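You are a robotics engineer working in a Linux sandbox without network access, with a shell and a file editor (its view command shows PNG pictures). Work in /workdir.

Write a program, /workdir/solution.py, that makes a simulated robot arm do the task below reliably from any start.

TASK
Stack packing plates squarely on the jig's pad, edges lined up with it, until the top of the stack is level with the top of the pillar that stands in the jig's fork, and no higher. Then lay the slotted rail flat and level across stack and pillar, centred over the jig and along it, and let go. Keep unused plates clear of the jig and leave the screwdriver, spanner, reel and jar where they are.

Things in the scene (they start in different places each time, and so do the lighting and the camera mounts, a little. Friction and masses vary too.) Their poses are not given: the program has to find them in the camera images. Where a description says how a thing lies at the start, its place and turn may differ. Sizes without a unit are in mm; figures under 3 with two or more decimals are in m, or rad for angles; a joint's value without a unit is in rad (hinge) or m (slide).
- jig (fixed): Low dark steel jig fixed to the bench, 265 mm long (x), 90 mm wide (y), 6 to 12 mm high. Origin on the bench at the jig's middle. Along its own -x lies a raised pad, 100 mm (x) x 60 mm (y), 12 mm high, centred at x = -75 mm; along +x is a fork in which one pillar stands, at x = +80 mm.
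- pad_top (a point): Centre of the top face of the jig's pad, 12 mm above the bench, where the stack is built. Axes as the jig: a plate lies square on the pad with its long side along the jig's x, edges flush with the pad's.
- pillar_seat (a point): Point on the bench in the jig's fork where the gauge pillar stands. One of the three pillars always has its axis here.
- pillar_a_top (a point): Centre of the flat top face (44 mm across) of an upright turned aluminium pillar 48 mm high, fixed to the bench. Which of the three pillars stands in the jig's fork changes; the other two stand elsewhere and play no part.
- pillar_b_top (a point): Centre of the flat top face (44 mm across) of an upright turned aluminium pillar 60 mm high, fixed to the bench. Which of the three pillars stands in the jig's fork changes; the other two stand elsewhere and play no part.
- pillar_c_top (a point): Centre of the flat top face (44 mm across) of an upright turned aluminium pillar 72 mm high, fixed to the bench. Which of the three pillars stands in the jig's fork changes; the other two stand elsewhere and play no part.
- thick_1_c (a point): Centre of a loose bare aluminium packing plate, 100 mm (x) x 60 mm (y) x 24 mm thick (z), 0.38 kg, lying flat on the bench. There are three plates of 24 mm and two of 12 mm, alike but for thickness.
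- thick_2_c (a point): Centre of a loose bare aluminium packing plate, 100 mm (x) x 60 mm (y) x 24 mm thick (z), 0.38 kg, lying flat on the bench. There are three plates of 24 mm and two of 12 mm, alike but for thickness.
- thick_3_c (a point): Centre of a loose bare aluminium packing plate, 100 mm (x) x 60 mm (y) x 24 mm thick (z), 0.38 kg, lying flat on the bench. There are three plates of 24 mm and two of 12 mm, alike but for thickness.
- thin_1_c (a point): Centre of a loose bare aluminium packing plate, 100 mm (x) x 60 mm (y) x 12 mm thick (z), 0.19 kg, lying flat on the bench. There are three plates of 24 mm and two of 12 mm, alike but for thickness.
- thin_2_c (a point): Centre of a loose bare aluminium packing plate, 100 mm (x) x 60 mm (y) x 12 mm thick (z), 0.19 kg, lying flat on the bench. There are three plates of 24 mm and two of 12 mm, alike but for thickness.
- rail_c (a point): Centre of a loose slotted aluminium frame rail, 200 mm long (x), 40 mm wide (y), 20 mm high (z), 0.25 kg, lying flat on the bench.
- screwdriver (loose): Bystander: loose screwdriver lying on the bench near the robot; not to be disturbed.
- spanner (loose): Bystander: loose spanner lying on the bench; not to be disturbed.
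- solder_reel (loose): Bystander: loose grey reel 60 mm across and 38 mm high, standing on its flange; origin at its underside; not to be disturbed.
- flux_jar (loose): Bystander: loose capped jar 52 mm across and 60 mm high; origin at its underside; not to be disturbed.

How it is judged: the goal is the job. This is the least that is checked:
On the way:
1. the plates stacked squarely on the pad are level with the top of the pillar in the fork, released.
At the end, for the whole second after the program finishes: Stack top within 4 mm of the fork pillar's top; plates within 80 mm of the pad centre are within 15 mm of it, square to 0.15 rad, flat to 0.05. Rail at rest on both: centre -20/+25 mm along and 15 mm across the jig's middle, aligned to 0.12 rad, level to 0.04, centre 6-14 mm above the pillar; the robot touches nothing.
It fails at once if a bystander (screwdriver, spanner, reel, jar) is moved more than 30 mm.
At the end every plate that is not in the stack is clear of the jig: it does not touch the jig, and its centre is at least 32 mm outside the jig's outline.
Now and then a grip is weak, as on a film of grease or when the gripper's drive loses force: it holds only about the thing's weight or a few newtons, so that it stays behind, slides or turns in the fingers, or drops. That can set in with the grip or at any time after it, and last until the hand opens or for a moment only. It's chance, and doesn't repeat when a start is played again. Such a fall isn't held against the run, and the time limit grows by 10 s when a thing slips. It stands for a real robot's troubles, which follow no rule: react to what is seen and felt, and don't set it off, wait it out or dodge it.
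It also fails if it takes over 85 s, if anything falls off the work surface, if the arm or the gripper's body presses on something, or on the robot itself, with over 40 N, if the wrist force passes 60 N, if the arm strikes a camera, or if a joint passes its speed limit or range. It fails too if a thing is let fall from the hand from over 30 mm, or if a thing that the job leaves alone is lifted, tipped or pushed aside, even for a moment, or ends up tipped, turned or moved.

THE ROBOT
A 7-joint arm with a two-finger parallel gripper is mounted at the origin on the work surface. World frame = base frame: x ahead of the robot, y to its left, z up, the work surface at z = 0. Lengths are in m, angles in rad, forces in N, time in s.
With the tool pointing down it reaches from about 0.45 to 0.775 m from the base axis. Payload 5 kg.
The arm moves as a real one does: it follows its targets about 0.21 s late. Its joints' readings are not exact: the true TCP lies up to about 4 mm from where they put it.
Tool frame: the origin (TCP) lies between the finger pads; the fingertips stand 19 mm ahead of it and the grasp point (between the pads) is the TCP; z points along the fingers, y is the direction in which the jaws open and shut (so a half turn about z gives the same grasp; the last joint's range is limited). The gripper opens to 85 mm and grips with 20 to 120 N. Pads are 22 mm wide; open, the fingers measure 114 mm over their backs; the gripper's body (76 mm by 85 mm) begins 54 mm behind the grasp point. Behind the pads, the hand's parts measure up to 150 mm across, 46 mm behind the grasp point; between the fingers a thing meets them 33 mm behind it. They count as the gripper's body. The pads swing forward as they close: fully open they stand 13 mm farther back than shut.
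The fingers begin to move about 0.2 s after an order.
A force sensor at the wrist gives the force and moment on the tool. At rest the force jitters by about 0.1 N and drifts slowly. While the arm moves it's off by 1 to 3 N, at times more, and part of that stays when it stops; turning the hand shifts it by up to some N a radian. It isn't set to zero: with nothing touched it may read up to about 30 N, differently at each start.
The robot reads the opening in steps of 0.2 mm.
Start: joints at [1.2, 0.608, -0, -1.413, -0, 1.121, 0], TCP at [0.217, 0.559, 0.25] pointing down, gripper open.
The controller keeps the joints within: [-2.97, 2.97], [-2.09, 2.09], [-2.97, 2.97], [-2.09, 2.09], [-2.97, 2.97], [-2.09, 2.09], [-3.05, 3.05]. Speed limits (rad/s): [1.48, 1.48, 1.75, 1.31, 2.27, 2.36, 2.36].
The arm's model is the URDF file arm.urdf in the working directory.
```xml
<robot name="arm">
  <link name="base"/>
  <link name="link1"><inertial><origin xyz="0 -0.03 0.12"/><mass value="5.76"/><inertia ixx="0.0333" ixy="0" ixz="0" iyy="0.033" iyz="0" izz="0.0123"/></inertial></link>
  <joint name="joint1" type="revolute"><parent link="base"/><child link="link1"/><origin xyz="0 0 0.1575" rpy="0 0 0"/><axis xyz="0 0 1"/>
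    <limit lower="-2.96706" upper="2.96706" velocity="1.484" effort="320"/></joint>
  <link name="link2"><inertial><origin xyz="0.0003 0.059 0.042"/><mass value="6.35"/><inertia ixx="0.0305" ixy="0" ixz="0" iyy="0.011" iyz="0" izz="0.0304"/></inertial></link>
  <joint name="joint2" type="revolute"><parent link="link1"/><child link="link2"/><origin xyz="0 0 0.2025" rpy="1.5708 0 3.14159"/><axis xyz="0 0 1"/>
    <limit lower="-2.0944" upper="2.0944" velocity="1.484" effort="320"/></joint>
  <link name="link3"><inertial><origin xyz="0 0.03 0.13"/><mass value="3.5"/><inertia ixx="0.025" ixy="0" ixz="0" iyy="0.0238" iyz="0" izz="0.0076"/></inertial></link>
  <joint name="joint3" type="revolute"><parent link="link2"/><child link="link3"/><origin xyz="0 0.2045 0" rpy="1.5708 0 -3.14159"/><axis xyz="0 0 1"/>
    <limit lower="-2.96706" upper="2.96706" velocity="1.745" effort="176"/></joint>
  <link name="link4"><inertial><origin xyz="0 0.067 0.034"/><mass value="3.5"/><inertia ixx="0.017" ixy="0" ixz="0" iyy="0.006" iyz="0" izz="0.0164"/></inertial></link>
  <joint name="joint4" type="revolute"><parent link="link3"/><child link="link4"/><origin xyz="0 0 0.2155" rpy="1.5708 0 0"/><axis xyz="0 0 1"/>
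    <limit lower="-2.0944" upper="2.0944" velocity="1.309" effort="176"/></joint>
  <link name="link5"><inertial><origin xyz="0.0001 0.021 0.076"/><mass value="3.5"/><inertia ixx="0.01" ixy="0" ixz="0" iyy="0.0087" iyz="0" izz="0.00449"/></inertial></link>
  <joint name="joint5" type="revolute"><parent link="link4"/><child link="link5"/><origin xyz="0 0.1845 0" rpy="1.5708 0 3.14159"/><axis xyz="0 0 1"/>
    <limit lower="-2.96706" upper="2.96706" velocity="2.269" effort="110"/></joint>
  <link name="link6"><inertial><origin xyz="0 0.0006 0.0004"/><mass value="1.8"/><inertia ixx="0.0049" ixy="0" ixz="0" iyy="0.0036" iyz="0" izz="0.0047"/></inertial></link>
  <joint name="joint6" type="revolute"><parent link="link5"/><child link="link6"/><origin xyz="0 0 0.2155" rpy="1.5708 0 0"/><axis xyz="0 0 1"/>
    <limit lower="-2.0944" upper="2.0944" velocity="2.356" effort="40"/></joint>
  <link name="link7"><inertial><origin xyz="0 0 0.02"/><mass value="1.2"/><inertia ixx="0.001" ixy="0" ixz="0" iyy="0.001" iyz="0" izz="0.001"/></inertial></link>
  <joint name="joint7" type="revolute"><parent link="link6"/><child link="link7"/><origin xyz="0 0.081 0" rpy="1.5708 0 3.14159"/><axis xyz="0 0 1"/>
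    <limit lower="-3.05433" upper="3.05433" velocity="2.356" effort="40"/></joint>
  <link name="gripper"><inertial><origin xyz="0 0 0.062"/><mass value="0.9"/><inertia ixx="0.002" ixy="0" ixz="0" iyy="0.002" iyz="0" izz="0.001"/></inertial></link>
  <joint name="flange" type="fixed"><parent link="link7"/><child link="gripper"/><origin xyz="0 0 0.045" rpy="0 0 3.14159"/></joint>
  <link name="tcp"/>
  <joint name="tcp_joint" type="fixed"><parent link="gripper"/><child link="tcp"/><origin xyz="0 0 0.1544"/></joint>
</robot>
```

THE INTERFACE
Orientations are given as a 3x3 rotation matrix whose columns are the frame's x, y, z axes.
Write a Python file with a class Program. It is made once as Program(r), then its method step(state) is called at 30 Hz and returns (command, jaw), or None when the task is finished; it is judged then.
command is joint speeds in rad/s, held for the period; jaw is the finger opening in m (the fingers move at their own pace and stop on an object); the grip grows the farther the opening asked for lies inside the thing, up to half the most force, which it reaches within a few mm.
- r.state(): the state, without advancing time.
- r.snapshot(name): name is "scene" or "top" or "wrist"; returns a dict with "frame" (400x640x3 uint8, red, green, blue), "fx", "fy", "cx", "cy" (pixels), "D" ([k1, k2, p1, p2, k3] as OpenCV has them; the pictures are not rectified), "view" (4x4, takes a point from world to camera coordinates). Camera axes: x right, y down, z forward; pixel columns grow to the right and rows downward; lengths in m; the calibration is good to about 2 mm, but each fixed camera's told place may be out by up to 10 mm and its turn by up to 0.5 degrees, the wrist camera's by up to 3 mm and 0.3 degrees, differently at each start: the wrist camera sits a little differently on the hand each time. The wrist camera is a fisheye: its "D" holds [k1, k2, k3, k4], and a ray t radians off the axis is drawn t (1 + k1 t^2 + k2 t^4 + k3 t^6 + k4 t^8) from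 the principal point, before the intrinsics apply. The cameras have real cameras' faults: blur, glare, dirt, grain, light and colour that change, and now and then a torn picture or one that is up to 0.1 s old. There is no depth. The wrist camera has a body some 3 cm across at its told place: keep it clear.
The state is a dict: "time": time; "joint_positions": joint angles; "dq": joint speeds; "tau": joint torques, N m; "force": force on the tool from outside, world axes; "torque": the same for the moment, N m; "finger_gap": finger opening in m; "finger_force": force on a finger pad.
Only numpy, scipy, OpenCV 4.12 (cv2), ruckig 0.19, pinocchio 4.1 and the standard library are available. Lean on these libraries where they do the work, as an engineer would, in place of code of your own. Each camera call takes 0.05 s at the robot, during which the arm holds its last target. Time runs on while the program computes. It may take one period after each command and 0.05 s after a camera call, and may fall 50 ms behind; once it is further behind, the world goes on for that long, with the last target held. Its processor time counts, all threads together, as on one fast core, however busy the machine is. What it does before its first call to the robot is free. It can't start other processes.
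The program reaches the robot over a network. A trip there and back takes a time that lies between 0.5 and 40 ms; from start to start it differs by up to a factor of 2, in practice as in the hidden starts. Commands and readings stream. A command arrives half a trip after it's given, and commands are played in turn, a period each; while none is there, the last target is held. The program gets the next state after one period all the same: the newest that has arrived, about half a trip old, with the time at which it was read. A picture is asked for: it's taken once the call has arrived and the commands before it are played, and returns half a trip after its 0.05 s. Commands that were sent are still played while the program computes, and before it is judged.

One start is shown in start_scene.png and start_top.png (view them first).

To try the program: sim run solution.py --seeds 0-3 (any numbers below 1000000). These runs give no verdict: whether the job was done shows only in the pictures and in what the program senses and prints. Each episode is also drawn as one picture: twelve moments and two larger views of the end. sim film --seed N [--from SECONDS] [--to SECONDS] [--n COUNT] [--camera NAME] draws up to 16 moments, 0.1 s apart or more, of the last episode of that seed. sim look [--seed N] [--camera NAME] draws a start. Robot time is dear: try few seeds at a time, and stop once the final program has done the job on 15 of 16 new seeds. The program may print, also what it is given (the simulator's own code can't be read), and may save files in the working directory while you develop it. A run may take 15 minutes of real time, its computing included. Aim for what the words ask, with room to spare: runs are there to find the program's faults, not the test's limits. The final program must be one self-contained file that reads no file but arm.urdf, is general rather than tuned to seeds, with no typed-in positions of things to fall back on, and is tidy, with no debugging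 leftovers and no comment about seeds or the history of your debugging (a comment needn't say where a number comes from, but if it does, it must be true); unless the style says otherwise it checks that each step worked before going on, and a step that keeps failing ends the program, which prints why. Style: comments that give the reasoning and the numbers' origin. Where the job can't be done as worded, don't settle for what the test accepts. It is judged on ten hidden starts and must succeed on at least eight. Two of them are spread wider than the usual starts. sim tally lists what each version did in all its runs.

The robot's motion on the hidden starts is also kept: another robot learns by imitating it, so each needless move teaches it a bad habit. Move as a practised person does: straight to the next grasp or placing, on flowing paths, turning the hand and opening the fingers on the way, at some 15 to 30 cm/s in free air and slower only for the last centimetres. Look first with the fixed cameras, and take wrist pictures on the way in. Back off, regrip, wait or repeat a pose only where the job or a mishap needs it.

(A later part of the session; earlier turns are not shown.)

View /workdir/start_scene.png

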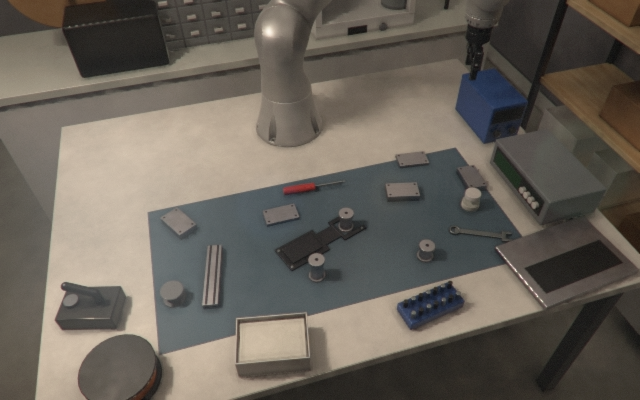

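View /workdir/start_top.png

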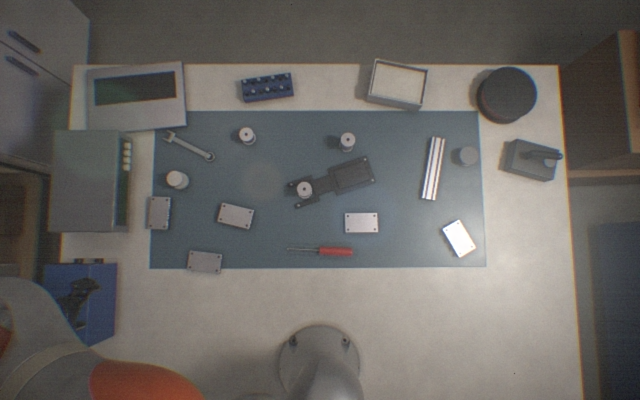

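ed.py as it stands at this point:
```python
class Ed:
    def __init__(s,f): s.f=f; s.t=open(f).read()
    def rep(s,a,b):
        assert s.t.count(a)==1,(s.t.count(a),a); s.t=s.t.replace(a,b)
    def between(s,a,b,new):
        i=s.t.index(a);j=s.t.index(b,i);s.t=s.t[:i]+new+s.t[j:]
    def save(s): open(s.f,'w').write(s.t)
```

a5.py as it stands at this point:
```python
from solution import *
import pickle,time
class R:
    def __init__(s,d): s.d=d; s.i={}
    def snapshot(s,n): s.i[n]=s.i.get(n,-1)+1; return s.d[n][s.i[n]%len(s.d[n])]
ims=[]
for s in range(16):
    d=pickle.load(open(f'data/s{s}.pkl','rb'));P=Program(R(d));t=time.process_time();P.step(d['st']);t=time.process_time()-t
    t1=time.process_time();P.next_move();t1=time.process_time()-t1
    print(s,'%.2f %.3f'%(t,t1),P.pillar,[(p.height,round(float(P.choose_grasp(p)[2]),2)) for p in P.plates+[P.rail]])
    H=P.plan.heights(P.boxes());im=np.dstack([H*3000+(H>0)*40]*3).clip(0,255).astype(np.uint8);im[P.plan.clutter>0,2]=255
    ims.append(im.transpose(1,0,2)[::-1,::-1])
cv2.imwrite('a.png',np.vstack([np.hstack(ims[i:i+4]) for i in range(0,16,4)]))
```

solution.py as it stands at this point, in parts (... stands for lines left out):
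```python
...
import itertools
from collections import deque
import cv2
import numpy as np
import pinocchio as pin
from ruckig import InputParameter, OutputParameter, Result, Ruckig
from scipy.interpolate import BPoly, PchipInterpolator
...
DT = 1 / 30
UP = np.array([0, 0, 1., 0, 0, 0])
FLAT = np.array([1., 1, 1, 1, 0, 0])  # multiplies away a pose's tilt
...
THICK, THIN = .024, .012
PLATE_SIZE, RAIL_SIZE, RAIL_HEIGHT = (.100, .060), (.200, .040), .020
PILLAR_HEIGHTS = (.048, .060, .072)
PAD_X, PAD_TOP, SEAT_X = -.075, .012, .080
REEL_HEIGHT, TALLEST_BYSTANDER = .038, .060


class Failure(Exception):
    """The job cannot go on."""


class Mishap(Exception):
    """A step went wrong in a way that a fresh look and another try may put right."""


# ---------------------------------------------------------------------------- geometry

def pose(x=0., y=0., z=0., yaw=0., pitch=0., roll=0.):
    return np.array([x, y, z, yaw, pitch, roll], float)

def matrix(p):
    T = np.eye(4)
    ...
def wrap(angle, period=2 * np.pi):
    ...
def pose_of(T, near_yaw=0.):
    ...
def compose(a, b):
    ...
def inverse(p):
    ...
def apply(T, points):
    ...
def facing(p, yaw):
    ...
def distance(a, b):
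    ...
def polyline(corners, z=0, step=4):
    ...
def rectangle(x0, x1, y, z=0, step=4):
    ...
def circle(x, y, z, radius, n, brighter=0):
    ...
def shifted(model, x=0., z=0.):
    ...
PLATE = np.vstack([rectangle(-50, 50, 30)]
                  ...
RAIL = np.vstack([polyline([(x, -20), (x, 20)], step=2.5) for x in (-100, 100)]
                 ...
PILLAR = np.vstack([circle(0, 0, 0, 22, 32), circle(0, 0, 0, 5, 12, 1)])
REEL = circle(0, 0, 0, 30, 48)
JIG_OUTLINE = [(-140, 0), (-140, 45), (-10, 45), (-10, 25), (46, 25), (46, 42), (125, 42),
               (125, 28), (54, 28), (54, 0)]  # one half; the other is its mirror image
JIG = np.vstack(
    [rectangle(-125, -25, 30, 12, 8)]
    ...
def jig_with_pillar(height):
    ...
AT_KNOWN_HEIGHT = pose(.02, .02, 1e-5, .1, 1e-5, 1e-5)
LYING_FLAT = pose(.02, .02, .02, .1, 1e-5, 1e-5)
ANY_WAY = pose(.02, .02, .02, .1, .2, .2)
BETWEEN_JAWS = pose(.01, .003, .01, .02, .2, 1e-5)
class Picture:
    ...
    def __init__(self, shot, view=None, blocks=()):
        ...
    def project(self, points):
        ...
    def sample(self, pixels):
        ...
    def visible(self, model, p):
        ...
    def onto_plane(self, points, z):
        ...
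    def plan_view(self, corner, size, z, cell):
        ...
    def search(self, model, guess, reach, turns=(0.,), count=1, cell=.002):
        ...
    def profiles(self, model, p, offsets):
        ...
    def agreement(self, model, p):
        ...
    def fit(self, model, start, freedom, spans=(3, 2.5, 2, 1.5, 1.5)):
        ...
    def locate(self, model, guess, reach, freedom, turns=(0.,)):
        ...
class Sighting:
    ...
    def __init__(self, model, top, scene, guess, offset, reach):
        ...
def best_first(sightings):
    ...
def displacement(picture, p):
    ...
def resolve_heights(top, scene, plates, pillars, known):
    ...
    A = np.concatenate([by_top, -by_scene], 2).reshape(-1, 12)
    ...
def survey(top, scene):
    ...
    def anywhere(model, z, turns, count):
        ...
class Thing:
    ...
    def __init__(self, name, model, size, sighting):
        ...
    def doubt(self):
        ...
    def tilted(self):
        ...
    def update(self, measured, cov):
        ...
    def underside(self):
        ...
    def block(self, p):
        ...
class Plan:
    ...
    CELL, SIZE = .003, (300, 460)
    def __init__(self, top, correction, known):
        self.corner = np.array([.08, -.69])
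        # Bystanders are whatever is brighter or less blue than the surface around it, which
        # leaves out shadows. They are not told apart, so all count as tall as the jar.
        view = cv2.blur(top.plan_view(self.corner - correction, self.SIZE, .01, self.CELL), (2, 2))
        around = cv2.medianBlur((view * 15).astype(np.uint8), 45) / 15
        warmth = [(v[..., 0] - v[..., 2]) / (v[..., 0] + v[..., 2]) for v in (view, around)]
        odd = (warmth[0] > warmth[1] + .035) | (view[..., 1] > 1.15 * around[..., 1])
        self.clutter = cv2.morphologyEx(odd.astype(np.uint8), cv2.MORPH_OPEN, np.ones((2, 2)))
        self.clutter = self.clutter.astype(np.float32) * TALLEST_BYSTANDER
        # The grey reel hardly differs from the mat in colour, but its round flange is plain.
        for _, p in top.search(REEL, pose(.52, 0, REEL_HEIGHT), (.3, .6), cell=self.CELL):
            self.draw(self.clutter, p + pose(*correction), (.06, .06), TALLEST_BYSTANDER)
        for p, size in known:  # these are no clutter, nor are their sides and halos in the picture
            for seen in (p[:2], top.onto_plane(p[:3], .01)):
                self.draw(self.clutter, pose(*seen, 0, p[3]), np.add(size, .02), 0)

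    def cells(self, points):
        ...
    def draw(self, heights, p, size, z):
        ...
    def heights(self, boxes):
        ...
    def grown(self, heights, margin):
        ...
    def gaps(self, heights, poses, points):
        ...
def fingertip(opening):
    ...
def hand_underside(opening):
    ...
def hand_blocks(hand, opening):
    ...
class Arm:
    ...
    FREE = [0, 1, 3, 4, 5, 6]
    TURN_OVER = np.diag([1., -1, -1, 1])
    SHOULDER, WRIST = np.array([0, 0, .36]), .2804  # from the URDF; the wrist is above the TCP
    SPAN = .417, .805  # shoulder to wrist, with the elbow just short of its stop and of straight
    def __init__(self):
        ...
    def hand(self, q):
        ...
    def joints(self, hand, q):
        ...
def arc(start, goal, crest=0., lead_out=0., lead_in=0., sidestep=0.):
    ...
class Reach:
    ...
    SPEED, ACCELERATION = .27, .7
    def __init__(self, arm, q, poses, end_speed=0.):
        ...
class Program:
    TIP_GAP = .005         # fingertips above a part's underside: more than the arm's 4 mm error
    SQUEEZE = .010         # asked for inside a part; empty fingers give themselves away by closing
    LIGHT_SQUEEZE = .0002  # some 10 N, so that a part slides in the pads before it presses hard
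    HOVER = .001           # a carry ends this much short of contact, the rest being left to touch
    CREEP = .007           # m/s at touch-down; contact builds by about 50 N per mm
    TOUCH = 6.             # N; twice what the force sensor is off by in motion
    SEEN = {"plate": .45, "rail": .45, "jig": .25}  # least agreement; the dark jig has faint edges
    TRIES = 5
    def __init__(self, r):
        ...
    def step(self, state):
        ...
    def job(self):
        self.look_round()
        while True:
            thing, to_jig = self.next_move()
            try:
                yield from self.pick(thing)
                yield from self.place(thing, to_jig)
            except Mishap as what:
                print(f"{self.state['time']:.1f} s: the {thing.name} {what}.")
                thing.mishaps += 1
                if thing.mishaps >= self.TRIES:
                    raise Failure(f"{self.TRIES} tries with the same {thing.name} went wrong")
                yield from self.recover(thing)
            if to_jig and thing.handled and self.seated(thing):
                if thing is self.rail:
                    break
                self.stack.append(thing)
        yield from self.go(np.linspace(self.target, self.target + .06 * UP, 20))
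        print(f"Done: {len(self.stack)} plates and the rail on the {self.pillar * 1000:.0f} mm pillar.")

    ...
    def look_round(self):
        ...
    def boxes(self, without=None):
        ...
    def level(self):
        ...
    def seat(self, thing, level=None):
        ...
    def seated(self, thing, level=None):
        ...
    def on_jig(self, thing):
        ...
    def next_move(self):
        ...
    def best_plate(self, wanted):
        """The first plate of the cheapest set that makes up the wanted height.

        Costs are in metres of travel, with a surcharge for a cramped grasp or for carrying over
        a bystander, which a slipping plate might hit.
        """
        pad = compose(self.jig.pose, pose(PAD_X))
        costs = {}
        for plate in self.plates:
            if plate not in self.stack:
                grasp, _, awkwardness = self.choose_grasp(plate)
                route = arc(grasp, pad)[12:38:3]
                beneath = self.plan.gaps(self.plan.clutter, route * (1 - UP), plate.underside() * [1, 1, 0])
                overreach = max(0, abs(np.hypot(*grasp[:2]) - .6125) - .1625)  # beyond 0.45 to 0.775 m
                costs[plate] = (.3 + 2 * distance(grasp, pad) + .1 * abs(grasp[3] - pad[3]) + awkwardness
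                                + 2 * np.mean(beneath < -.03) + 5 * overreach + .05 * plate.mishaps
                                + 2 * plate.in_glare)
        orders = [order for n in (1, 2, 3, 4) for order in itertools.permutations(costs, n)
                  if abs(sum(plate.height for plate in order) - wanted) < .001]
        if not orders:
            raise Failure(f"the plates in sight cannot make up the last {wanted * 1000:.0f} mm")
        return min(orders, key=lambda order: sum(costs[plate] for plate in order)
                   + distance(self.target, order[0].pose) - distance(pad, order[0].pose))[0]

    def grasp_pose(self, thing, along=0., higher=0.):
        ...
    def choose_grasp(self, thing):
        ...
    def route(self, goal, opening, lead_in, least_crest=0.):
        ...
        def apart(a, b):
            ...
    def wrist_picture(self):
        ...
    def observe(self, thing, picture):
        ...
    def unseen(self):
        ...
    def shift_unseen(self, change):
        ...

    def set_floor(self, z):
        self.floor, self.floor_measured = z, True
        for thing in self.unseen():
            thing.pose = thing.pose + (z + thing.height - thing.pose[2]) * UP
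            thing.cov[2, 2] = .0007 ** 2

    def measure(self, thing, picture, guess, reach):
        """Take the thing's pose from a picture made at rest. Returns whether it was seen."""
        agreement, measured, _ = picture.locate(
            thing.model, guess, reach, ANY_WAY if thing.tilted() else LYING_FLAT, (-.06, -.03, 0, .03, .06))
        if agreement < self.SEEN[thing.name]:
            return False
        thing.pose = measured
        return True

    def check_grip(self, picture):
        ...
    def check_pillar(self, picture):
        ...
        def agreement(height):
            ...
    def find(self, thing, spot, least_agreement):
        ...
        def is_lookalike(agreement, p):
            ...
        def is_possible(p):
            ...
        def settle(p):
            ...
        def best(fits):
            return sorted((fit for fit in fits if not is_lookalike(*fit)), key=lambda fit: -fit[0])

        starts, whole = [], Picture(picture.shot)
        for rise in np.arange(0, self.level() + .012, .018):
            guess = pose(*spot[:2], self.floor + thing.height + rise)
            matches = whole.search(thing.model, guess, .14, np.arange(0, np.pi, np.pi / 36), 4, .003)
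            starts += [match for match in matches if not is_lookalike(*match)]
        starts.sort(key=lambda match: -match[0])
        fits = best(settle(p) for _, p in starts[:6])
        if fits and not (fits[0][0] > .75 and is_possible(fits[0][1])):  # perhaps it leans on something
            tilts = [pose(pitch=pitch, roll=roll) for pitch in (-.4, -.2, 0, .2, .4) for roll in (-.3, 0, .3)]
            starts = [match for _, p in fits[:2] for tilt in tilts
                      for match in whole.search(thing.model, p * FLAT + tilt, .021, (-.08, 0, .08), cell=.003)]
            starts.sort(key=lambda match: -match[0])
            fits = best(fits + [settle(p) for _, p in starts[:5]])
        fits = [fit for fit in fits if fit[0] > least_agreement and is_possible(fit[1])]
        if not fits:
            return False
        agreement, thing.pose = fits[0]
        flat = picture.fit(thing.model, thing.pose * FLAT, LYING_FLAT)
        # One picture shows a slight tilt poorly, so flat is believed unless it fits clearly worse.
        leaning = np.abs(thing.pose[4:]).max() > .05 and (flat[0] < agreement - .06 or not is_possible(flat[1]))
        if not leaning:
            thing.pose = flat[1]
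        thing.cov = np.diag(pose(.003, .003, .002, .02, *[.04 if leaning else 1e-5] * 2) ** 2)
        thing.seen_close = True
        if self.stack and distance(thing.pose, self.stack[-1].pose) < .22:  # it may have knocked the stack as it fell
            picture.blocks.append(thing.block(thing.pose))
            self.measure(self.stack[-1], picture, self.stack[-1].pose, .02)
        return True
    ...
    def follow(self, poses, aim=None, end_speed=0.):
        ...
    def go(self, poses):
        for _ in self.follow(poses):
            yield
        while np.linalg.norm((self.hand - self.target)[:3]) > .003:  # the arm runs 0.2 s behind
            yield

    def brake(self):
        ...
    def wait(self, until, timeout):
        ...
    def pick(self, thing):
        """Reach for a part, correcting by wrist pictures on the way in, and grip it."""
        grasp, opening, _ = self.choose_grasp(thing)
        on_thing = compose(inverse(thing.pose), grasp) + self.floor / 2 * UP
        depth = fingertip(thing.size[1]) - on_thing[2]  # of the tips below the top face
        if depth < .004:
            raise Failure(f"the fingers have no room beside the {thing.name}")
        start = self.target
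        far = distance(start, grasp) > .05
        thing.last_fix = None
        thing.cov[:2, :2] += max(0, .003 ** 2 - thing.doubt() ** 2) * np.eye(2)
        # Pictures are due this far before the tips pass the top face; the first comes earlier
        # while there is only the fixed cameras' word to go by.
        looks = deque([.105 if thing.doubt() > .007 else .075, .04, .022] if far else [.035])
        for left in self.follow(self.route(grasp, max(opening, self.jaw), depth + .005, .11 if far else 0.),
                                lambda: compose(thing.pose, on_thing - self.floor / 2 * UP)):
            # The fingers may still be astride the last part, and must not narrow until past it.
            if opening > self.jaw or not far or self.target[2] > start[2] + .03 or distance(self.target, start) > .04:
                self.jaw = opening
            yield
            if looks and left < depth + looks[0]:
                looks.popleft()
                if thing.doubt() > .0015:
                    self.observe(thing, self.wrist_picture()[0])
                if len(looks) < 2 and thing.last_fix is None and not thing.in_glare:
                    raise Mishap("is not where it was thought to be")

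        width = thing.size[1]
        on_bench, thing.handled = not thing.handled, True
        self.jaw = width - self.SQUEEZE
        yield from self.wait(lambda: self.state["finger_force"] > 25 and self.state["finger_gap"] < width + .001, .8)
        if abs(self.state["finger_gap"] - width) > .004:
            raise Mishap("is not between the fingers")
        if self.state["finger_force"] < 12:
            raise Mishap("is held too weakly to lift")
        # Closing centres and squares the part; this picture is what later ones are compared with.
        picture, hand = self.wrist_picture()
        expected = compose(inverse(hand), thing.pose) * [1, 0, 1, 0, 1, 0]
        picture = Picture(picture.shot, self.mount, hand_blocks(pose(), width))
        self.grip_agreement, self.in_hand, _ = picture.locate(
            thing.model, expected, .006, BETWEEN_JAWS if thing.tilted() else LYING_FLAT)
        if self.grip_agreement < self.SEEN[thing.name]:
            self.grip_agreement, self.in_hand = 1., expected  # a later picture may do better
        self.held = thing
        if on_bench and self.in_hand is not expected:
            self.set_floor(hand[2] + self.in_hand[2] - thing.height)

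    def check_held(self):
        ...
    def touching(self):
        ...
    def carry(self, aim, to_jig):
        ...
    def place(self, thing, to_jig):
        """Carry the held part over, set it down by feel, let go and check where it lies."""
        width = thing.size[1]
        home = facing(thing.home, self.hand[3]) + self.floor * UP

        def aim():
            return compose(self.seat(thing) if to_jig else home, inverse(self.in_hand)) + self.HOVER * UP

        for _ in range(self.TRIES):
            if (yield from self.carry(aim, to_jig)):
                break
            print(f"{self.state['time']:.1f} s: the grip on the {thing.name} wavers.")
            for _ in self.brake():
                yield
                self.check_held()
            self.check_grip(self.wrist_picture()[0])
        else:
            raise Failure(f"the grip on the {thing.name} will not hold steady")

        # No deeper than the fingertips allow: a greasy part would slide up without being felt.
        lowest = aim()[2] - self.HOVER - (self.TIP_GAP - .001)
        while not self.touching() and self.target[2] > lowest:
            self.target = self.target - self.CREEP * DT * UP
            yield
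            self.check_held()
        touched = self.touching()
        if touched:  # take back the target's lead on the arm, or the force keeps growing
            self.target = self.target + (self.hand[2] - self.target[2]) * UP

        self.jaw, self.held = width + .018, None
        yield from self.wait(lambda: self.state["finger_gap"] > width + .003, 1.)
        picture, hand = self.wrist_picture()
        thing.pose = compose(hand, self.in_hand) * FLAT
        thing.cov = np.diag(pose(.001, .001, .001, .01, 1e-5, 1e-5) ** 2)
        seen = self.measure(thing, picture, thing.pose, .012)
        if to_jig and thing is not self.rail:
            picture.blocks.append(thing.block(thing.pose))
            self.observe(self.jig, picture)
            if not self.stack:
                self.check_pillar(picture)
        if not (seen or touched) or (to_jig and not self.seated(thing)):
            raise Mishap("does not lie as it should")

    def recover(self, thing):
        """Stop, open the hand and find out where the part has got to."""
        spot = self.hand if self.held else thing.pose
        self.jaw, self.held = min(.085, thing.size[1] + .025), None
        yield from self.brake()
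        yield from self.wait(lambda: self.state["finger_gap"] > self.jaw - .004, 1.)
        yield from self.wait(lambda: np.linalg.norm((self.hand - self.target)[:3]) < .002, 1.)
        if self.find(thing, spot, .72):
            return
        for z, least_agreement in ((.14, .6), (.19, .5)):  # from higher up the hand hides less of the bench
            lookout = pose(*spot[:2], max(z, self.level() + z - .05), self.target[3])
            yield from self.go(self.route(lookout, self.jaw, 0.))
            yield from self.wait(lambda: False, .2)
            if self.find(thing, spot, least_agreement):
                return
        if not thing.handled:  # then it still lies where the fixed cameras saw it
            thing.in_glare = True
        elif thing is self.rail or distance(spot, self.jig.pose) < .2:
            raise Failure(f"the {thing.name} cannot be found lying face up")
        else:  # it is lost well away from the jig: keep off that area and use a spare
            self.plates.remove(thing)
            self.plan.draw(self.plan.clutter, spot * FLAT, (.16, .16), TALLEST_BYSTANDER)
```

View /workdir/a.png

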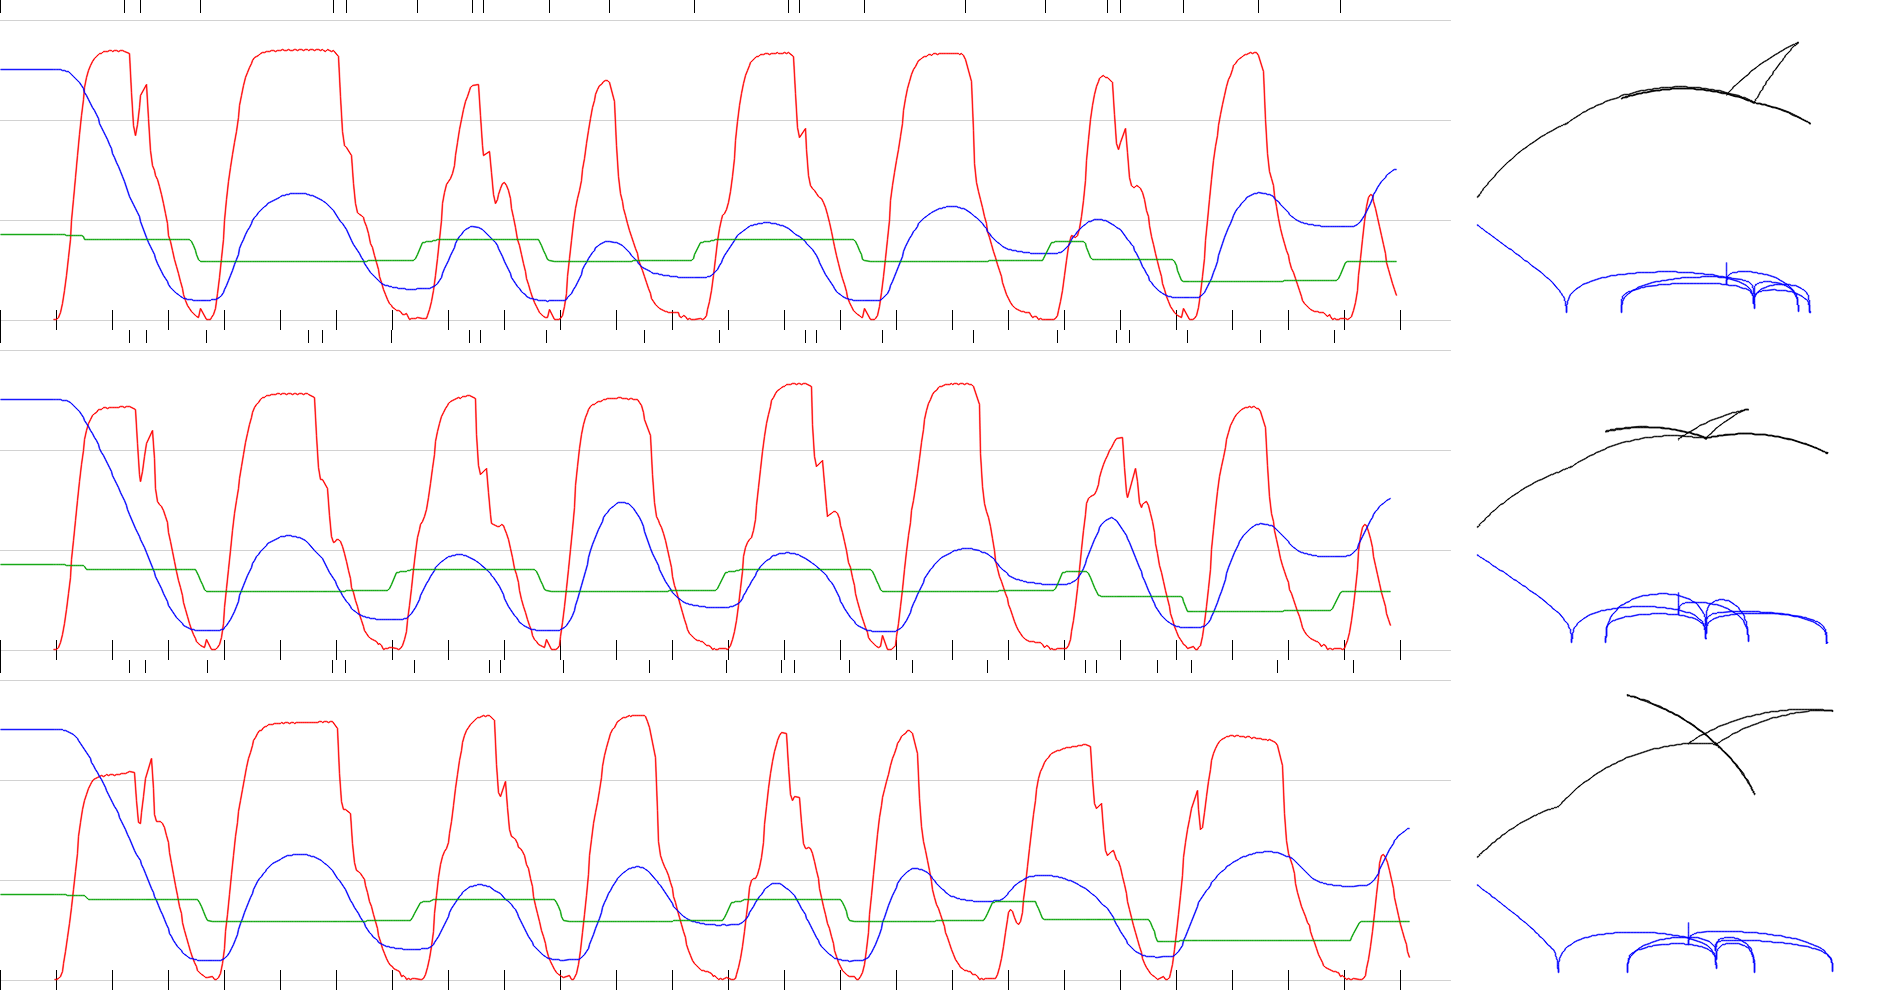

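```bash
cd /workdir; python3 - <<'E'
from ed import Ed
e=Ed('part1.py')
e.rep('''    """A step went wrong in a way that a fresh look and another try may put right."""
''','''    """A step went wrong in a way that another try may put right."""

    def __init__(self, what, lost=True):
        super().__init__(what)
        self.lost = lost  # whether the part has to be looked for first
''')
e.save()
e=Ed('part2.py')
e.between("        # Bystanders are whatever","        view = cv2","""        # Bystanders are whatever is brighter or less blue than the surface around it, which
        # leaves out shadows.
""")
e.between("        self.clutter = cv2.morphologyEx","        # The grey reel",'''        odd = cv2.morphologyEx(odd.astype(np.uint8), cv2.MORPH_OPEN, np.ones((2, 2)))
        self.clutter = np.zeros(odd.shape, np.float32)
        for outline in cv2.findContours(odd, cv2.RETR_EXTERNAL, cv2.CHAIN_APPROX_SIMPLE)[0]:
            # A slender shape is a tool lying down; anything else counts as tall as the jar.
            width, length = sorted(self.CELL * np.array(cv2.minAreaRect(outline)[1]))
            slender = width < .012 or (width < .04 and length > .08)
            cv2.fillPoly(self.clutter, [outline], .03 if slender else TALLEST_BYSTANDER)
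''')
e.rep("np.mean(beneath < -.03)","np.mean(beneath < -.01)")
e.rep("                yield from self.recover(thing)\n","                if what.lost:\n                    yield from self.recover(thing)\n")
e.rep("        yield from self.go(np.linspace(self.target, self.target + .06 * UP, 20))\n","""        rise = self.rail.pose[2] + .06 - self.target[2]
        if rise > .01:
            yield from self.go(np.linspace(self.target, self.target + rise * UP, 20))
""")
e.rep("""        while np.linalg.norm((self.hand - self.target)[:3]) > .003:  # the arm runs 0.2 s behind
            yield
""","""        yield from self.wait(self.caught_up, 1.)

    def caught_up(self):
        """The arm runs 0.2 s behind its target."""
        return np.linalg.norm((self.hand - self.target)[:3]) < .002
""")
e.rep("self.wait(lambda: np.linalg.norm((self.hand - self.target)[:3]) < .002, 1.)","self.wait(self.caught_up, 1.)")
e.rep("            yield from self.wait(lambda: False, .2)\n","")
e.rep("""            raise Mishap("is held too weakly to lift")
""","""            self.jaw = opening
            yield from self.wait(lambda: self.state["finger_gap"] > width + .006, 1.)
            raise Mishap("is held too weakly to lift", lost=False)
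""")
e.rep("""        if not (seen or touched) or (to_jig and not self.seated(thing)):
            raise Mishap("does not lie as it should")
""","""        if not (seen or touched):
            raise Mishap("was neither felt nor seen to land")
        if to_jig and not self.seated(thing):
            lies_level = seen and abs(thing.pose[2] - self.seat(thing)[2]) < .004
            raise Mishap("does not lie as it should", lost=not lies_level)
""")
e.rep("""            self.measure(self.stack[-1], picture, self.stack[-1].pose, .02)
""","""            if len(picture.visible(PLATE, self.stack[-1].pose)) > len(PLATE) / 2:
                self.measure(self.stack[-1], picture, .025, .6)
""")
e.rep("def measure(self, thing, picture, guess, reach):","def measure(self, thing, picture, reach, least_agreement):")
e.rep("""        agreement, measured, _ = picture.locate(
            thing.model, guess, reach, ANY_WAY if thing.tilted() else LYING_FLAT, (-.06, -.03, 0, .03, .06))
        if agreement < self.SEEN[thing.name]:
""","""        agreement, measured, _ = picture.locate(thing.model, thing.pose, reach, LYING_FLAT, .04 * np.arange(-3, 4))
        if agreement < least_agreement:
""")
e.rep("self.measure(thing, picture, thing.pose, .012)","self.measure(thing, picture, .012, .55)")
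e.save()
E
cat part1.py part2.py > solution.py; OMP_NUM_THREADS=1 python3 a5.py | cut -c1-30 | head -3; sed -n '/^class Program/,$p' solution.py
```

```text
0 0.74 0.008 0.06 [(0.024, 0.0
1 0.72 0.008 0.06 [(0.024, 0.0
2 0.68 0.007 0.072 [(0.024, 0.
class Program:
    TIP_GAP = .005         # fingertips above a part's underside: more than the arm's 4 mm error
    SQUEEZE = .010         # asked for inside a part; empty fingers give themselves away by closing
    LIGHT_SQUEEZE = .0002  # some 10 N, so that a part slides in the pads before it presses hard
    HOVER = .001           # a carry ends this much short of contact, the rest being left to touch
    FIRM = 25.             # N on a pad; a sound grip gives about 60
    CREEP = .007           # m/s at touch-down; contact builds by about 50 N per mm
    TOUCH = 6.             # N; twice what the force sensor is off by in motion
    SEEN = {"plate": .45, "rail": .45, "jig": .25}  # least agreement; the dark jig has faint edges
    TRIES = 5

    def __init__(self, r):
        self.arm, self.r = Arm(), r
        self.script = self.job()
        self.state = self.q = self.target = None
        self.jaw = .085
        self.velocity = pose()
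        self.track, self.lifts = deque(maxlen=3), deque(maxlen=10)
        self.stack = []
        self.held = self.in_hand = None
        self.floor, self.floor_measured = 0., False  # the bench's height according to the wrist camera

    def step(self, state):
        self.state = state
        self.hand = self.arm.hand(state["joint_positions"])
        self.track.append((state["time"], self.hand))
        self.lifts.append(state["force"][2])
        if self.q is None:
            self.q, self.target = state["joint_positions"].copy(), self.hand
        try:
            next(self.script)
        except StopIteration:
            return None
        except Failure as why:
            print(f"Giving up: {why}.")
            return None
        speeds = (self.arm.joints(self.target, self.q) - self.q) / DT
        speeds /= max(1, np.max(np.abs(speeds) / (.85 * self.arm.top_speed)))
        self.q = self.q + speeds * DT
        return speeds, self.jaw

    # Each generator below yields once per control period, with self.target and self.jaw set.

    def job(self):
        self.look_round()
        while True:
            thing, to_jig = self.next_move()
            try:
                yield from self.pick(thing)
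                yield from self.place(thing, to_jig)
            except Mishap as what:
                print(f"{self.state['time']:.1f} s: the {thing.name} {what}.")
                thing.mishaps += 1
                if thing.mishaps >= self.TRIES:
                    raise Failure(f"{self.TRIES} tries with the same {thing.name} went wrong")
                yield from self.recover(thing)
            if to_jig and thing.handled and self.seated(thing):
                if thing is self.rail:
                    break
                self.stack.append(thing)
        yield from self.go(np.linspace(self.target, self.target + .06 * UP, 20))
        print(f"Done: {len(self.stack)} plates and the rail on the {self.pillar * 1000:.0f} mm pillar.")

    # ---- deciding

    def look_round(self):
        """Survey with the fixed cameras. The median of three frames drops grain and torn ones."""
        wrist = self.r.snapshot("wrist")
        self.mount = wrist["view"] @ matrix(self.hand)  # takes the hand's frame to the camera's
        for last in (False, False, True):
            shots = [[self.r.snapshot(name) for name in ("top", "scene")] for _ in range(3)]
            top, scene = (Picture({**s[0], "frame": np.sort([x["frame"] for x in s], 0)[1]})
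                          for s in zip(*shots))
            try:
                plates, rail, jig, pillars, correction = survey(top, scene)
                break
            except Failure:
                if last:
                    raise
        self.pillar = pillars[0].height
        self.plates = [Thing("plate", PLATE, PLATE_SIZE, s) for s in plates]
        self.rail = Thing("rail", RAIL, RAIL_SIZE, rail)
        self.jig = Thing("jig", jig_with_pillar(self.pillar), None, jig)
        # The camera goes on the pillar's side, where it has the best of the jig in view.
        azimuth = np.arctan2(jig.pose[1], jig.pose[0])
        self.jig.pose[3] = azimuth + wrap(jig.pose[3] - azimuth)
        self.spare_pillars = [s.pose for s in pillars[1:]]
        self.plan = Plan(top, correction, self.boxes())

    def boxes(self, without=None):
        """Everything known, as (pose of the top face, size)."""
        jig = [(pose(-.075, 0, .006), (.13, .09)), (pose(.0575, 0, .008), (.135, .084)),
               (pose(PAD_X, 0, PAD_TOP), PLATE_SIZE), (pose(SEAT_X, 0, self.pillar), (.046, .046))]
        return ([(compose(self.jig.pose, p), size) for p, size in jig]
                + [(p, (.046, .046)) for p in self.spare_pillars]
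                + [(t.pose, t.size) for t in self.plates + [self.rail] if t is not without])

    def level(self):
        return PAD_TOP + sum(plate.height for plate in self.stack)

    def seat(self, thing, level=None):
        """The pose that the thing should have on top of the stack."""
        z = (level or self.level()) + thing.height
        return compose(self.jig.pose, pose(0 if thing is self.rail else PAD_X, 0, z))

    def seated(self, thing, level=None):
        seat = self.seat(thing, level)
        error = facing(thing.pose, seat[3]) - seat
        return np.hypot(*error[:2]) < .005 and abs(error[2]) < .004 and np.abs(error[3:]).max() < .04

    def on_jig(self, thing):
        """Whether any of the thing lies on the jig or within 15 mm of its outline."""
        points = apply(np.linalg.inv(matrix(self.jig.pose)) @ matrix(thing.pose), thing.underside())
        return ((np.abs(points[:, 0] + .0075) < .1475) & (np.abs(points[:, 1]) < .06)).any()

    def next_move(self):
        """The thing to move next, and whether it goes onto the jig or back where it came from."""
        strays = [t for t in self.plates + [self.rail]
                  if t not in self.stack and t.handled and self.on_jig(t)]
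        if self.stack and not self.seated(self.stack[-1], self.level() - self.stack[-1].height):
            return (strays[0], False) if strays else (self.stack.pop(), True)
        wanted = self.pillar - self.level()
        if strays:
            stray = max(strays, key=lambda t: t.pose[2])
            return stray, wanted < .001 if stray is self.rail else stray.height < wanted + .001
        if wanted < .001:
            return self.rail, True
        return self.best_plate(wanted), True

    def best_plate(self, wanted):
        """The first plate of the cheapest set that makes up the wanted height.

        Costs are in metres of travel, with a surcharge for a cramped grasp or for carrying over
        a bystander, which a slipping plate might hit.
        """
        pad = compose(self.jig.pose, pose(PAD_X))
        costs = {}
        for plate in self.plates:
            if plate not in self.stack:
                grasp, _, awkwardness = self.choose_grasp(plate)
                route = arc(grasp, pad)[12:38:3]
                beneath = self.plan.gaps(self.plan.clutter, route * (1 - UP), plate.underside() * [1, 1, 0])
                overreach = max(0, abs(np.hypot(*grasp[:2]) - .6125) - .1625)  # beyond 0.45 to 0.775 m
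                costs[plate] = (.3 + 2 * distance(grasp, pad) + .1 * abs(grasp[3] - pad[3]) + awkwardness
                                + 2 * np.mean(beneath < -.03) + 5 * overreach + .05 * plate.mishaps
                                + 2 * plate.in_glare)
        orders = [order for n in (1, 2, 3, 4) for order in itertools.permutations(costs, n)
                  if abs(sum(plate.height for plate in order) - wanted) < .001]
        if not orders:
            raise Failure(f"the plates in sight cannot make up the last {wanted * 1000:.0f} mm")
        return min(orders, key=lambda order: sum(costs[plate] for plate in order)
                   + distance(self.target, order[0].pose) - distance(pad, order[0].pose))[0]

    def grasp_pose(self, thing, along=0., higher=0.):
        # Of the height error that the wrist camera reports, about half is its own, not the arm's.
        z = self.TIP_GAP + fingertip(thing.size[1]) - thing.height + higher - self.floor / 2
        return compose(thing.pose, pose(along, 0, z))

    def choose_grasp(self, thing):
        """Across the width, as near the middle and as wide open as the neighbours allow.

        Returns the hand's pose, the opening, and what the grasp's awkwardness costs.
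        """
        # Of the two half turns, take the one that works the last joint least, there and back.
        azimuth = np.arctan2(thing.pose[1], thing.pose[0])
        at_jig = np.arctan2(self.jig.pose[1], self.jig.pose[0]) - self.jig.pose[3]
        wrists = [w for w in wrap(azimuth - thing.pose[3], np.pi) + np.pi * np.arange(-1, 2) if abs(w) < 2.95]
        wrist = min(wrists, key=lambda w: abs(w - self.q[6]) + 1.2 * abs(w - at_jig))
        thing.pose = facing(thing.pose, azimuth - wrist)

        solid = self.plan.heights(self.boxes(without=thing))
        near = np.maximum(self.plan.grown(solid, .006), self.plan.grown(self.plan.clutter, .003))
        solid = self.plan.grown(solid, .003)
        options = []
        shifts = thing.size[0] * np.array([0, -.12, .12, -.24, .24, -.36, .36])
        widest = .085 - thing.size[1] if thing.in_glare else .020
        for spare, along in itertools.product((widest, .014, .010), shifts):
            opening, grasp = thing.size[1] + spare, self.grasp_pose(thing, along)
            points = hand_underside(opening)
            points[:18, 2] = -fingertip(thing.size[1])  # the tips come down as the fingers close
            higher = max(0, .0025 - self.plan.gaps(solid, [grasp], points).min())
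            crowded = np.mean(self.plan.gaps(near, [grasp], points) < 0)
            no_purchase = higher > thing.height - self.TIP_GAP - .004
            cost = 40 * higher + 10 * no_purchase + 3 * crowded + 8 * abs(along) + 8 * (widest - spare)
            options.append((cost, self.grasp_pose(thing, along, higher), opening))
            if cost == 0:
                break
        cost, grasp, opening = min(options, key=lambda option: option[0])
        return grasp, opening, cost

    def route(self, goal, opening, lead_in, least_crest=0.):
        """The lowest arc on which the hand and its load pass 15 mm above everything."""
        def apart(a, b):
            return distance(a, b) + .1 * abs(a[3] - b[3])

        points, sidestep = hand_underside(opening), pose()
        if self.held:
            points = np.vstack([points, apply(matrix(self.in_hand), self.held.underside())])
            # A part that fell against the pillar's waist must come out from under its head.
            part, head = compose(self.target, self.in_hand), compose(self.jig.pose, pose(SEAT_X, 0, self.pillar))
            toward = compose(inverse(part), head)[:2]
            outside = toward - np.clip(toward, -np.array(self.held.size) / 2, np.array(self.held.size) / 2)
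            if part[2] < head[2] and 0 < np.hypot(*outside) < .026:
                sidestep = compose(part, pose(*-.007 * outside / np.hypot(*outside))) - part
        heights = np.maximum(self.plan.heights(self.boxes(without=self.held)), self.plan.clutter)
        heights = self.plan.grown(heights, .009)
        # Straight up first if the hand is down among things, unless it is already over its goal.
        lead_out = .01 if self.held else .02
        if self.target[2] > .12 or (apart(self.target, goal) < .03 and self.target[2] > goal[2] + .005):
            lead_out, lead_in = 0., np.clip(self.target[2] - goal[2], 0, lead_in)
        lowest = max(least_crest, goal[2] + lead_in + min(.03, apart(self.target, goal) / 4))
        options = []
        for crest in lowest + .015 * np.arange(9):
            poses = arc(self.target, goal, crest, lead_out, lead_in, sidestep)
            between = poses[6:44:2]
            # Close to either end, hand and load are bound to be near the things they came for.
            away = np.array([min(apart(p, poses[4]), apart(p, poses[44])) for p in between])
            short = np.minimum(.015, away) - self.plan.gaps(heights, between, points).min(1)
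            short = np.max(short * (away > .006), initial=0)
            options.append((crest + 8 * short, poses))
            if short == 0:
                break
        return min(options, key=lambda option: option[0])[1]

    # ---- seeing

    def wrist_picture(self):
        """A wrist picture that knows what hides its view, and the hand's pose when it was taken."""
        shot = self.r.snapshot("wrist")
        hand = pose_of(np.linalg.inv(shot["view"]) @ self.mount, self.hand[3])
        blocks = hand_blocks(hand, self.state["finger_gap"])
        if self.held:
            blocks.append(self.held.block(compose(hand, self.in_hand)))
        return Picture(shot, blocks=blocks), hand

    def observe(self, thing, picture):
        """Correct the belief about a thing from a wrist picture, if it shows there."""
        if len(picture.visible(thing.model, thing.pose)) < .4 * len(thing.model):
            return
        # An old picture shows the thing moved as the hand has moved since. Pictures were measured
        # to be some 11 ms old as a rule, and are said to be up to 0.1 s old now and then.
        (then, earlier), (now, hand) = self.track[0], self.track[-1]
        drift = (compose(hand, compose(inverse(earlier), thing.pose)) - thing.pose) / (now - then)
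        reach = .005 + 3 * thing.doubt() + .1 * np.hypot(*drift[:2])
        n = min(3, round((2 * np.sqrt(thing.cov[3, 3]) + .03 * abs(drift[3])) / .02))
        agreement, measured, cov = picture.locate(
            thing.model, thing.pose, reach, ANY_WAY if thing.tilted() else LYING_FLAT, .02 * np.arange(-n, n + 1))
        if agreement < self.SEEN[thing.name]:
            return
        measured = measured - .011 * drift
        # Two pictures taken at different speeds would not agree if either were old.
        fresh = thing.last_fix is not None and distance(measured, thing.last_fix) < .003
        age = .007 if fresh else .04
        before, thing.last_fix = thing.pose, measured
        thing.update(measured, 3 * cov + np.diag(pose(.0007, .0007, .001, .004, .01, .01) ** 2)
                     + age ** 2 * np.outer(drift, drift))
        if not self.floor_measured and not thing.handled:
            self.floor = np.clip(thing.pose[2] - thing.height, -.005, .005)
        if not thing.seen_close:
            thing.seen_close = True
            self.shift_unseen((thing.pose - before) * [1, 1, 0, 0, 0, 0])

    def unseen(self):
        return [thing for thing in self.plates + [self.rail, self.jig] if not thing.seen_close]

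    def shift_unseen(self, change):
        """The fixed cameras' error is much the same all over the bench, so pass a correction on."""
        self.plan.corner = self.plan.corner + change[:2]
< truncated lines 272-325 >
        picture, _ = self.wrist_picture()
        solid = self.plan.heights(self.boxes(without=thing))
        certainly_solid = -self.plan.grown(-solid, .006)
        maybe_solid = self.plan.grown(np.maximum(solid, self.plan.clutter), .006)
        lookalikes = [t.pose for t in self.plates if t is not thing]
        lookalikes.append(compose(self.jig.pose, pose(PAD_X, 0, PAD_TOP)))

        def is_lookalike(agreement, p):
            """Whether a plate that is known to lie in that line of sight explains the picture as well."""
            return any(distance(picture.onto_plane(p[:3], o[2]), o) < .025
                       and abs(wrap(p[3] - o[3], np.pi)) < .3
                       and (abs(p[2] - o[2]) < .006 and distance(p, o) < .012
                            or picture.fit(PLATE, o, AT_KNOWN_HEIGHT, (1.5,))[0] > agreement)
                       for o in lookalikes)

        def is_possible(p):
            """It must be mostly in view, and neither hang in the air nor be sunk into anything."""
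            lifted, bottom = [p - self.floor * UP], thing.underside()
            return (len(picture.visible(thing.model, p)) > .6 * len(thing.model)
                    and self.plan.gaps(certainly_solid, lifted, bottom).min() > -.009
                    and self.plan.gaps(maybe_solid, lifted, bottom).min() < .007)

        def settle(p):
            return picture.fit(thing.model, picture.fit(thing.model, p, ANY_WAY)[1], ANY_WAY)[:2]

        def best(fits):
            return sorted((fit for fit in fits if not is_lookalike(*fit)), key=lambda fit: -fit[0])

        starts, whole = [], Picture(picture.shot)
        for rise in np.arange(0, self.level() + .012, .018):
            guess = pose(*spot[:2], self.floor + thing.height + rise)
            matches = whole.search(thing.model, guess, .14, np.arange(0, np.pi, np.pi / 36), 4, .003)
            starts += [match for match in matches if not is_lookalike(*match)]
        starts.sort(key=lambda match: -match[0])
        fits = best(settle(p) for _, p in starts[:6])
        if fits and not (fits[0][0] > .75 and is_possible(fits[0][1])):  # perhaps it leans on something
            tilts = [pose(pitch=pitch, roll=roll) for pitch in (-.4, -.2, 0, .2, .4) for roll in (-.3, 0, .3)]
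            starts = [match for _, p in fits[:2] for tilt in tilts
                      for match in whole.search(thing.model, p * FLAT + tilt, .021, (-.08, 0, .08), cell=.003)]
            starts.sort(key=lambda match: -match[0])
            fits = best(fits + [settle(p) for _, p in starts[:5]])
        fits = [fit for fit in fits if fit[0] > least_agreement and is_possible(fit[1])]
        if not fits:
            return False
        agreement, thing.pose = fits[0]
        flat = picture.fit(thing.model, thing.pose * FLAT, LYING_FLAT)
        # One picture shows a slight tilt poorly, so flat is believed unless it fits clearly worse.
        leaning = np.abs(thing.pose[4:]).max() > .05 and (flat[0] < agreement - .06 or not is_possible(flat[1]))
        if not leaning:
            thing.pose = flat[1]
        thing.cov = np.diag(pose(.003, .003, .002, .02, *[.04 if leaning else 1e-5] * 2) ** 2)
        thing.seen_close = True
        if self.stack and distance(thing.pose, self.stack[-1].pose) < .22:  # it may have knocked the stack as it fell
            picture.blocks.append(thing.block(thing.pose))
            self.measure(self.stack[-1], picture, self.stack[-1].pose, .02)
        return True

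    # ---- moving

    def follow(self, poses, aim=None, end_speed=0.):
        """Step the target along the poses, yielding the distance left.

        aim() is where the move should end by the latest knowledge; the difference from the
        planned end is blended in on the way.
        """
        reach = Reach(self.arm, self.q, poses, end_speed)
        blender, blend, out = Ruckig(6, DT), InputParameter(6), OutputParameter(6)
        blend.max_velocity = [.1] * 3 + [.7] * 3
        blend.max_acceleration = [.6] * 3 + [4.] * 3
        blend.max_jerk = [8.] * 3 + [50.] * 3
        t, pace = 0., 1.
        while True:
            blend.target_position = list(aim() - poses[-1]) if aim else [0.] * 6
            blending = blender.update(blend, out) == Result.Working
            out.pass_to_input(blend)
            t = min(t + pace * DT, reach.duration)
            target, left = reach.pose_at(t) + out.new_position, reach.left_at(t)
            self.target, self.velocity = target, (target - self.target) / DT
            yield left
            if t == reach.duration and not blending:
                self.velocity = pose()
                return
            # A large correction that comes late has to be finished before the last centimetres.
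            pending = np.linalg.norm(np.subtract(blend.target_position, out.new_position)[:3])
            pace = np.clip(pace + (-.25 if pending > .005 + max(0, left - .04) / 2 else .15), .1, 1)

    def go(self, poses):
        for _ in self.follow(poses):
            yield
        while np.linalg.norm((self.hand - self.target)[:3]) > .003:  # the arm runs 0.2 s behind
            yield

    def brake(self):
        """Stop smoothly, but stop going down at once: something may have fallen below the hand."""
        velocity = self.velocity - min(0, self.velocity[2]) * UP
        self.target = self.target + max(0, self.hand[2] + .004 - self.target[2]) * UP
        for share in np.linspace(1, 0, 8)[1:]:
            self.velocity = share * velocity
            self.target = self.target + self.velocity * DT
            yield

    def wait(self, until, timeout):
        for _ in range(round(timeout / DT)):
            if until():
                break
            yield

    def pick(self, thing):
        """Reach for a part, correcting by wrist pictures on the way in, and grip it."""
        grasp, opening, _ = self.choose_grasp(thing)
        on_thing = compose(inverse(thing.pose), grasp) + self.floor / 2 * UP
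        depth = fingertip(thing.size[1]) - on_thing[2]  # of the tips below the top face
        if depth < .004:
            raise Failure(f"the fingers have no room beside the {thing.name}")
        start = self.target
        far = distance(start, grasp) > .05
        thing.last_fix = None
        thing.cov[:2, :2] += max(0, .003 ** 2 - thing.doubt() ** 2) * np.eye(2)
        # Pictures are due this far before the tips pass the top face; the first comes earlier
        # while there is only the fixed cameras' word to go by.
        looks = deque([.105 if thing.doubt() > .007 else .075, .04, .022] if far else [.035])
        for left in self.follow(self.route(grasp, max(opening, self.jaw), depth + .005, .11 if far else 0.),
                                lambda: compose(thing.pose, on_thing - self.floor / 2 * UP)):
            # The fingers may still be astride the last part, and must not narrow until past it.
            if opening > self.jaw or not far or self.target[2] > start[2] + .03 or distance(self.target, start) > .04:
                self.jaw = opening
            yield
            if looks and left < depth + looks[0]:
                looks.popleft()
                if thing.doubt() > .0015:
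                    self.observe(thing, self.wrist_picture()[0])
                if len(looks) < 2 and thing.last_fix is None and not thing.in_glare:
                    raise Mishap("is not where it was thought to be")

        width = thing.size[1]
        on_bench, thing.handled = not thing.handled, True
        self.jaw = width - self.SQUEEZE
        yield from self.wait(lambda: self.state["finger_force"] > self.FIRM and self.state["finger_gap"] < width + .001, .8)
        if abs(self.state["finger_gap"] - width) > .004:
            raise Mishap("is not between the fingers")
        if self.state["finger_force"] < 12:
            raise Mishap("is held too weakly to lift")
        # Closing centres and squares the part; this picture is what later ones are compared with.
        picture, hand = self.wrist_picture()
        expected = compose(inverse(hand), thing.pose) * [1, 0, 1, 0, 1, 0]
        picture = Picture(picture.shot, self.mount, hand_blocks(pose(), width))
        self.grip_agreement, self.in_hand, _ = picture.locate(
            thing.model, expected, .006, BETWEEN_JAWS if thing.tilted() else LYING_FLAT)
        if self.grip_agreement < self.SEEN[thing.name]:
            self.grip_agreement, self.in_hand = 1., expected  # a later picture may do better
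        self.held = thing
        if on_bench and self.in_hand is not expected:
            self.set_floor(hand[2] + self.in_hand[2] - thing.height)

    def check_held(self):
        # Only an empty hand both closes as far as it is asked to and feels nothing.
        if self.state["finger_force"] < .2 and self.state["finger_gap"] < self.jaw + .002:
            raise Mishap("has slipped from the fingers")

    def touching(self):
        return self.lifts[-1] - np.median(list(self.lifts)[:6]) > self.TOUCH

    def carry(self, aim, to_jig):
        """Sweep the held part to just above its place. Returns False if it had to stop short.

        A sound grip's force is constant to a fraction of a newton. When it wavers the part may
        be moving, which calls for a picture once it is steady again. On the way down it calls
        for a stop, lest the fingertips land on top of a part that has just dropped; so does a
        grip that gives way at lift-off, while the part has not far to fall.
        """
        width, start = self.held.size[1], self.hand
        looks = deque([.04] if self.jig.doubt() < .002 else [.07, .035, .02])
        grips, upset = deque(maxlen=4), False
        lifted, relaxed_at, began_firm = False, None, self.state["finger_force"] > self.FIRM
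        for left in self.follow(self.route(aim(), width, .014), aim, self.CREEP):
            yield
            self.check_held()
            now, height = self.state["time"], self.hand[2] - aim()[2]
            lifted |= np.linalg.norm((self.hand - start)[:3]) > .004
            grips.append(self.state["finger_force"])
            # The force changes of its own accord at lift-off, and 0.2 s after the grip is eased.
            if not lifted or (relaxed_at and .17 < now - relaxed_at < .36):
                grips.clear()
            wavers = len(grips) > 1 and np.ptp(grips) > 1.5
            weak = not relaxed_at and self.state["finger_force"] < self.FIRM
            if wavers and left < .07 and height > .005 and self.velocity[2] < 0:
                return False
            if weak and began_firm and distance(self.hand, start) < .01:
                return False
            upset |= wavers or weak
            due = looks and left < looks[0]
            if due:
                due = looks.popleft() > .03 or self.jig.doubt() > .0015
            if due or (upset and len(grips) == grips.maxlen and not wavers and not relaxed_at):
                picture, _ = self.wrist_picture()
                self.check_grip(picture, upset)
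                upset = False
                grips = deque([grips[-1]] if grips else [], grips.maxlen)
                if due and to_jig and self.jig.doubt() > .0015:
                    self.observe(self.jig, picture)
            if left < .02 and not relaxed_at:
                self.jaw, relaxed_at = width - self.LIGHT_SQUEEZE, now
            if relaxed_at and self.touching():
                break
        return True

    def place(self, thing, to_jig):
        """Carry the held part over, set it down by feel, let go and check where it lies."""
        width = thing.size[1]
        home = facing(thing.home, self.hand[3]) + self.floor * UP

        def aim():
            return compose(self.seat(thing) if to_jig else home, inverse(self.in_hand)) + self.HOVER * UP

        for _ in range(self.TRIES):
            if (yield from self.carry(aim, to_jig)):
                break
            print(f"{self.state['time']:.1f} s: the grip on the {thing.name} wavers.")
            for _ in self.brake():
                yield
                self.check_held()
            self.check_grip(self.wrist_picture()[0], True)
        else:
            raise Failure(f"the grip on the {thing.name} will not hold steady")

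        # No deeper than the fingertips allow: a greasy part would slide up without being felt.
        lowest = aim()[2] - self.HOVER - (self.TIP_GAP - .001)
        while not self.touching() and self.target[2] > lowest:
            self.target = self.target - self.CREEP * DT * UP
            yield
            self.check_held()
        touched = self.touching()
        if touched:  # take back the target's lead on the arm, or the force keeps growing
            self.target = self.target + (self.hand[2] - self.target[2]) * UP

        self.jaw, self.held = width + .018, None
        yield from self.wait(lambda: self.state["finger_gap"] > width + .003, 1.)
        picture, hand = self.wrist_picture()
        thing.pose = compose(hand, self.in_hand) * FLAT
        thing.cov = np.diag(pose(.001, .001, .001, .01, 1e-5, 1e-5) ** 2)
        seen = self.measure(thing, picture, thing.pose, .012)
        if to_jig and thing is not self.rail:
            picture.blocks.append(thing.block(thing.pose))
            self.observe(self.jig, picture)
            if not self.stack:
                self.check_pillar(picture)
        if not (seen or touched) or (to_jig and not self.seated(thing)):
            raise Mishap("does not lie as it should")

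    def recover(self, thing):
        """Stop, open the hand and find out where the part has got to."""
        spot = self.hand if self.held else thing.pose
        self.jaw, self.held = min(.085, thing.size[1] + .025), None
        yield from self.brake()
        yield from self.wait(lambda: self.state["finger_gap"] > self.jaw - .004, 1.)
        yield from self.wait(lambda: np.linalg.norm((self.hand - self.target)[:3]) < .002, 1.)
        if self.find(thing, spot, .72):
            return
        for z, least_agreement in ((.14, .6), (.19, .5)):  # from higher up the hand hides less of the bench
            lookout = pose(*spot[:2], max(z, self.level() + z - .05), self.target[3])
            yield from self.go(self.route(lookout, self.jaw, 0.))
            yield from self.wait(lambda: False, .2)
            if self.find(thing, spot, least_agreement):
                return
        if not thing.handled:  # then it still lies where the fixed cameras saw it
            thing.in_glare = True
        elif thing is self.rail or distance(spot, self.jig.pose) < .2:
            raise Failure(f"the {thing.name} cannot be found lying face up")
        else:  # it is lost well away from the jig: keep off that area and use a spare
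            self.plates.remove(thing)
            self.plan.draw(self.plan.clutter, spot * FLAT, (.16, .16), TALLEST_BYSTANDER)
  File "<stdin>", line 31
    ""","""        yield from self.wait(self.caught_up, 1.)
        ^^^^^^^^^^^^^^^^^^^^^^^^^^^^^^^^^^^^^^^^^^^^^^^^^^^
SyntaxError: invalid syntax. Perhaps you forgot a comma?
```

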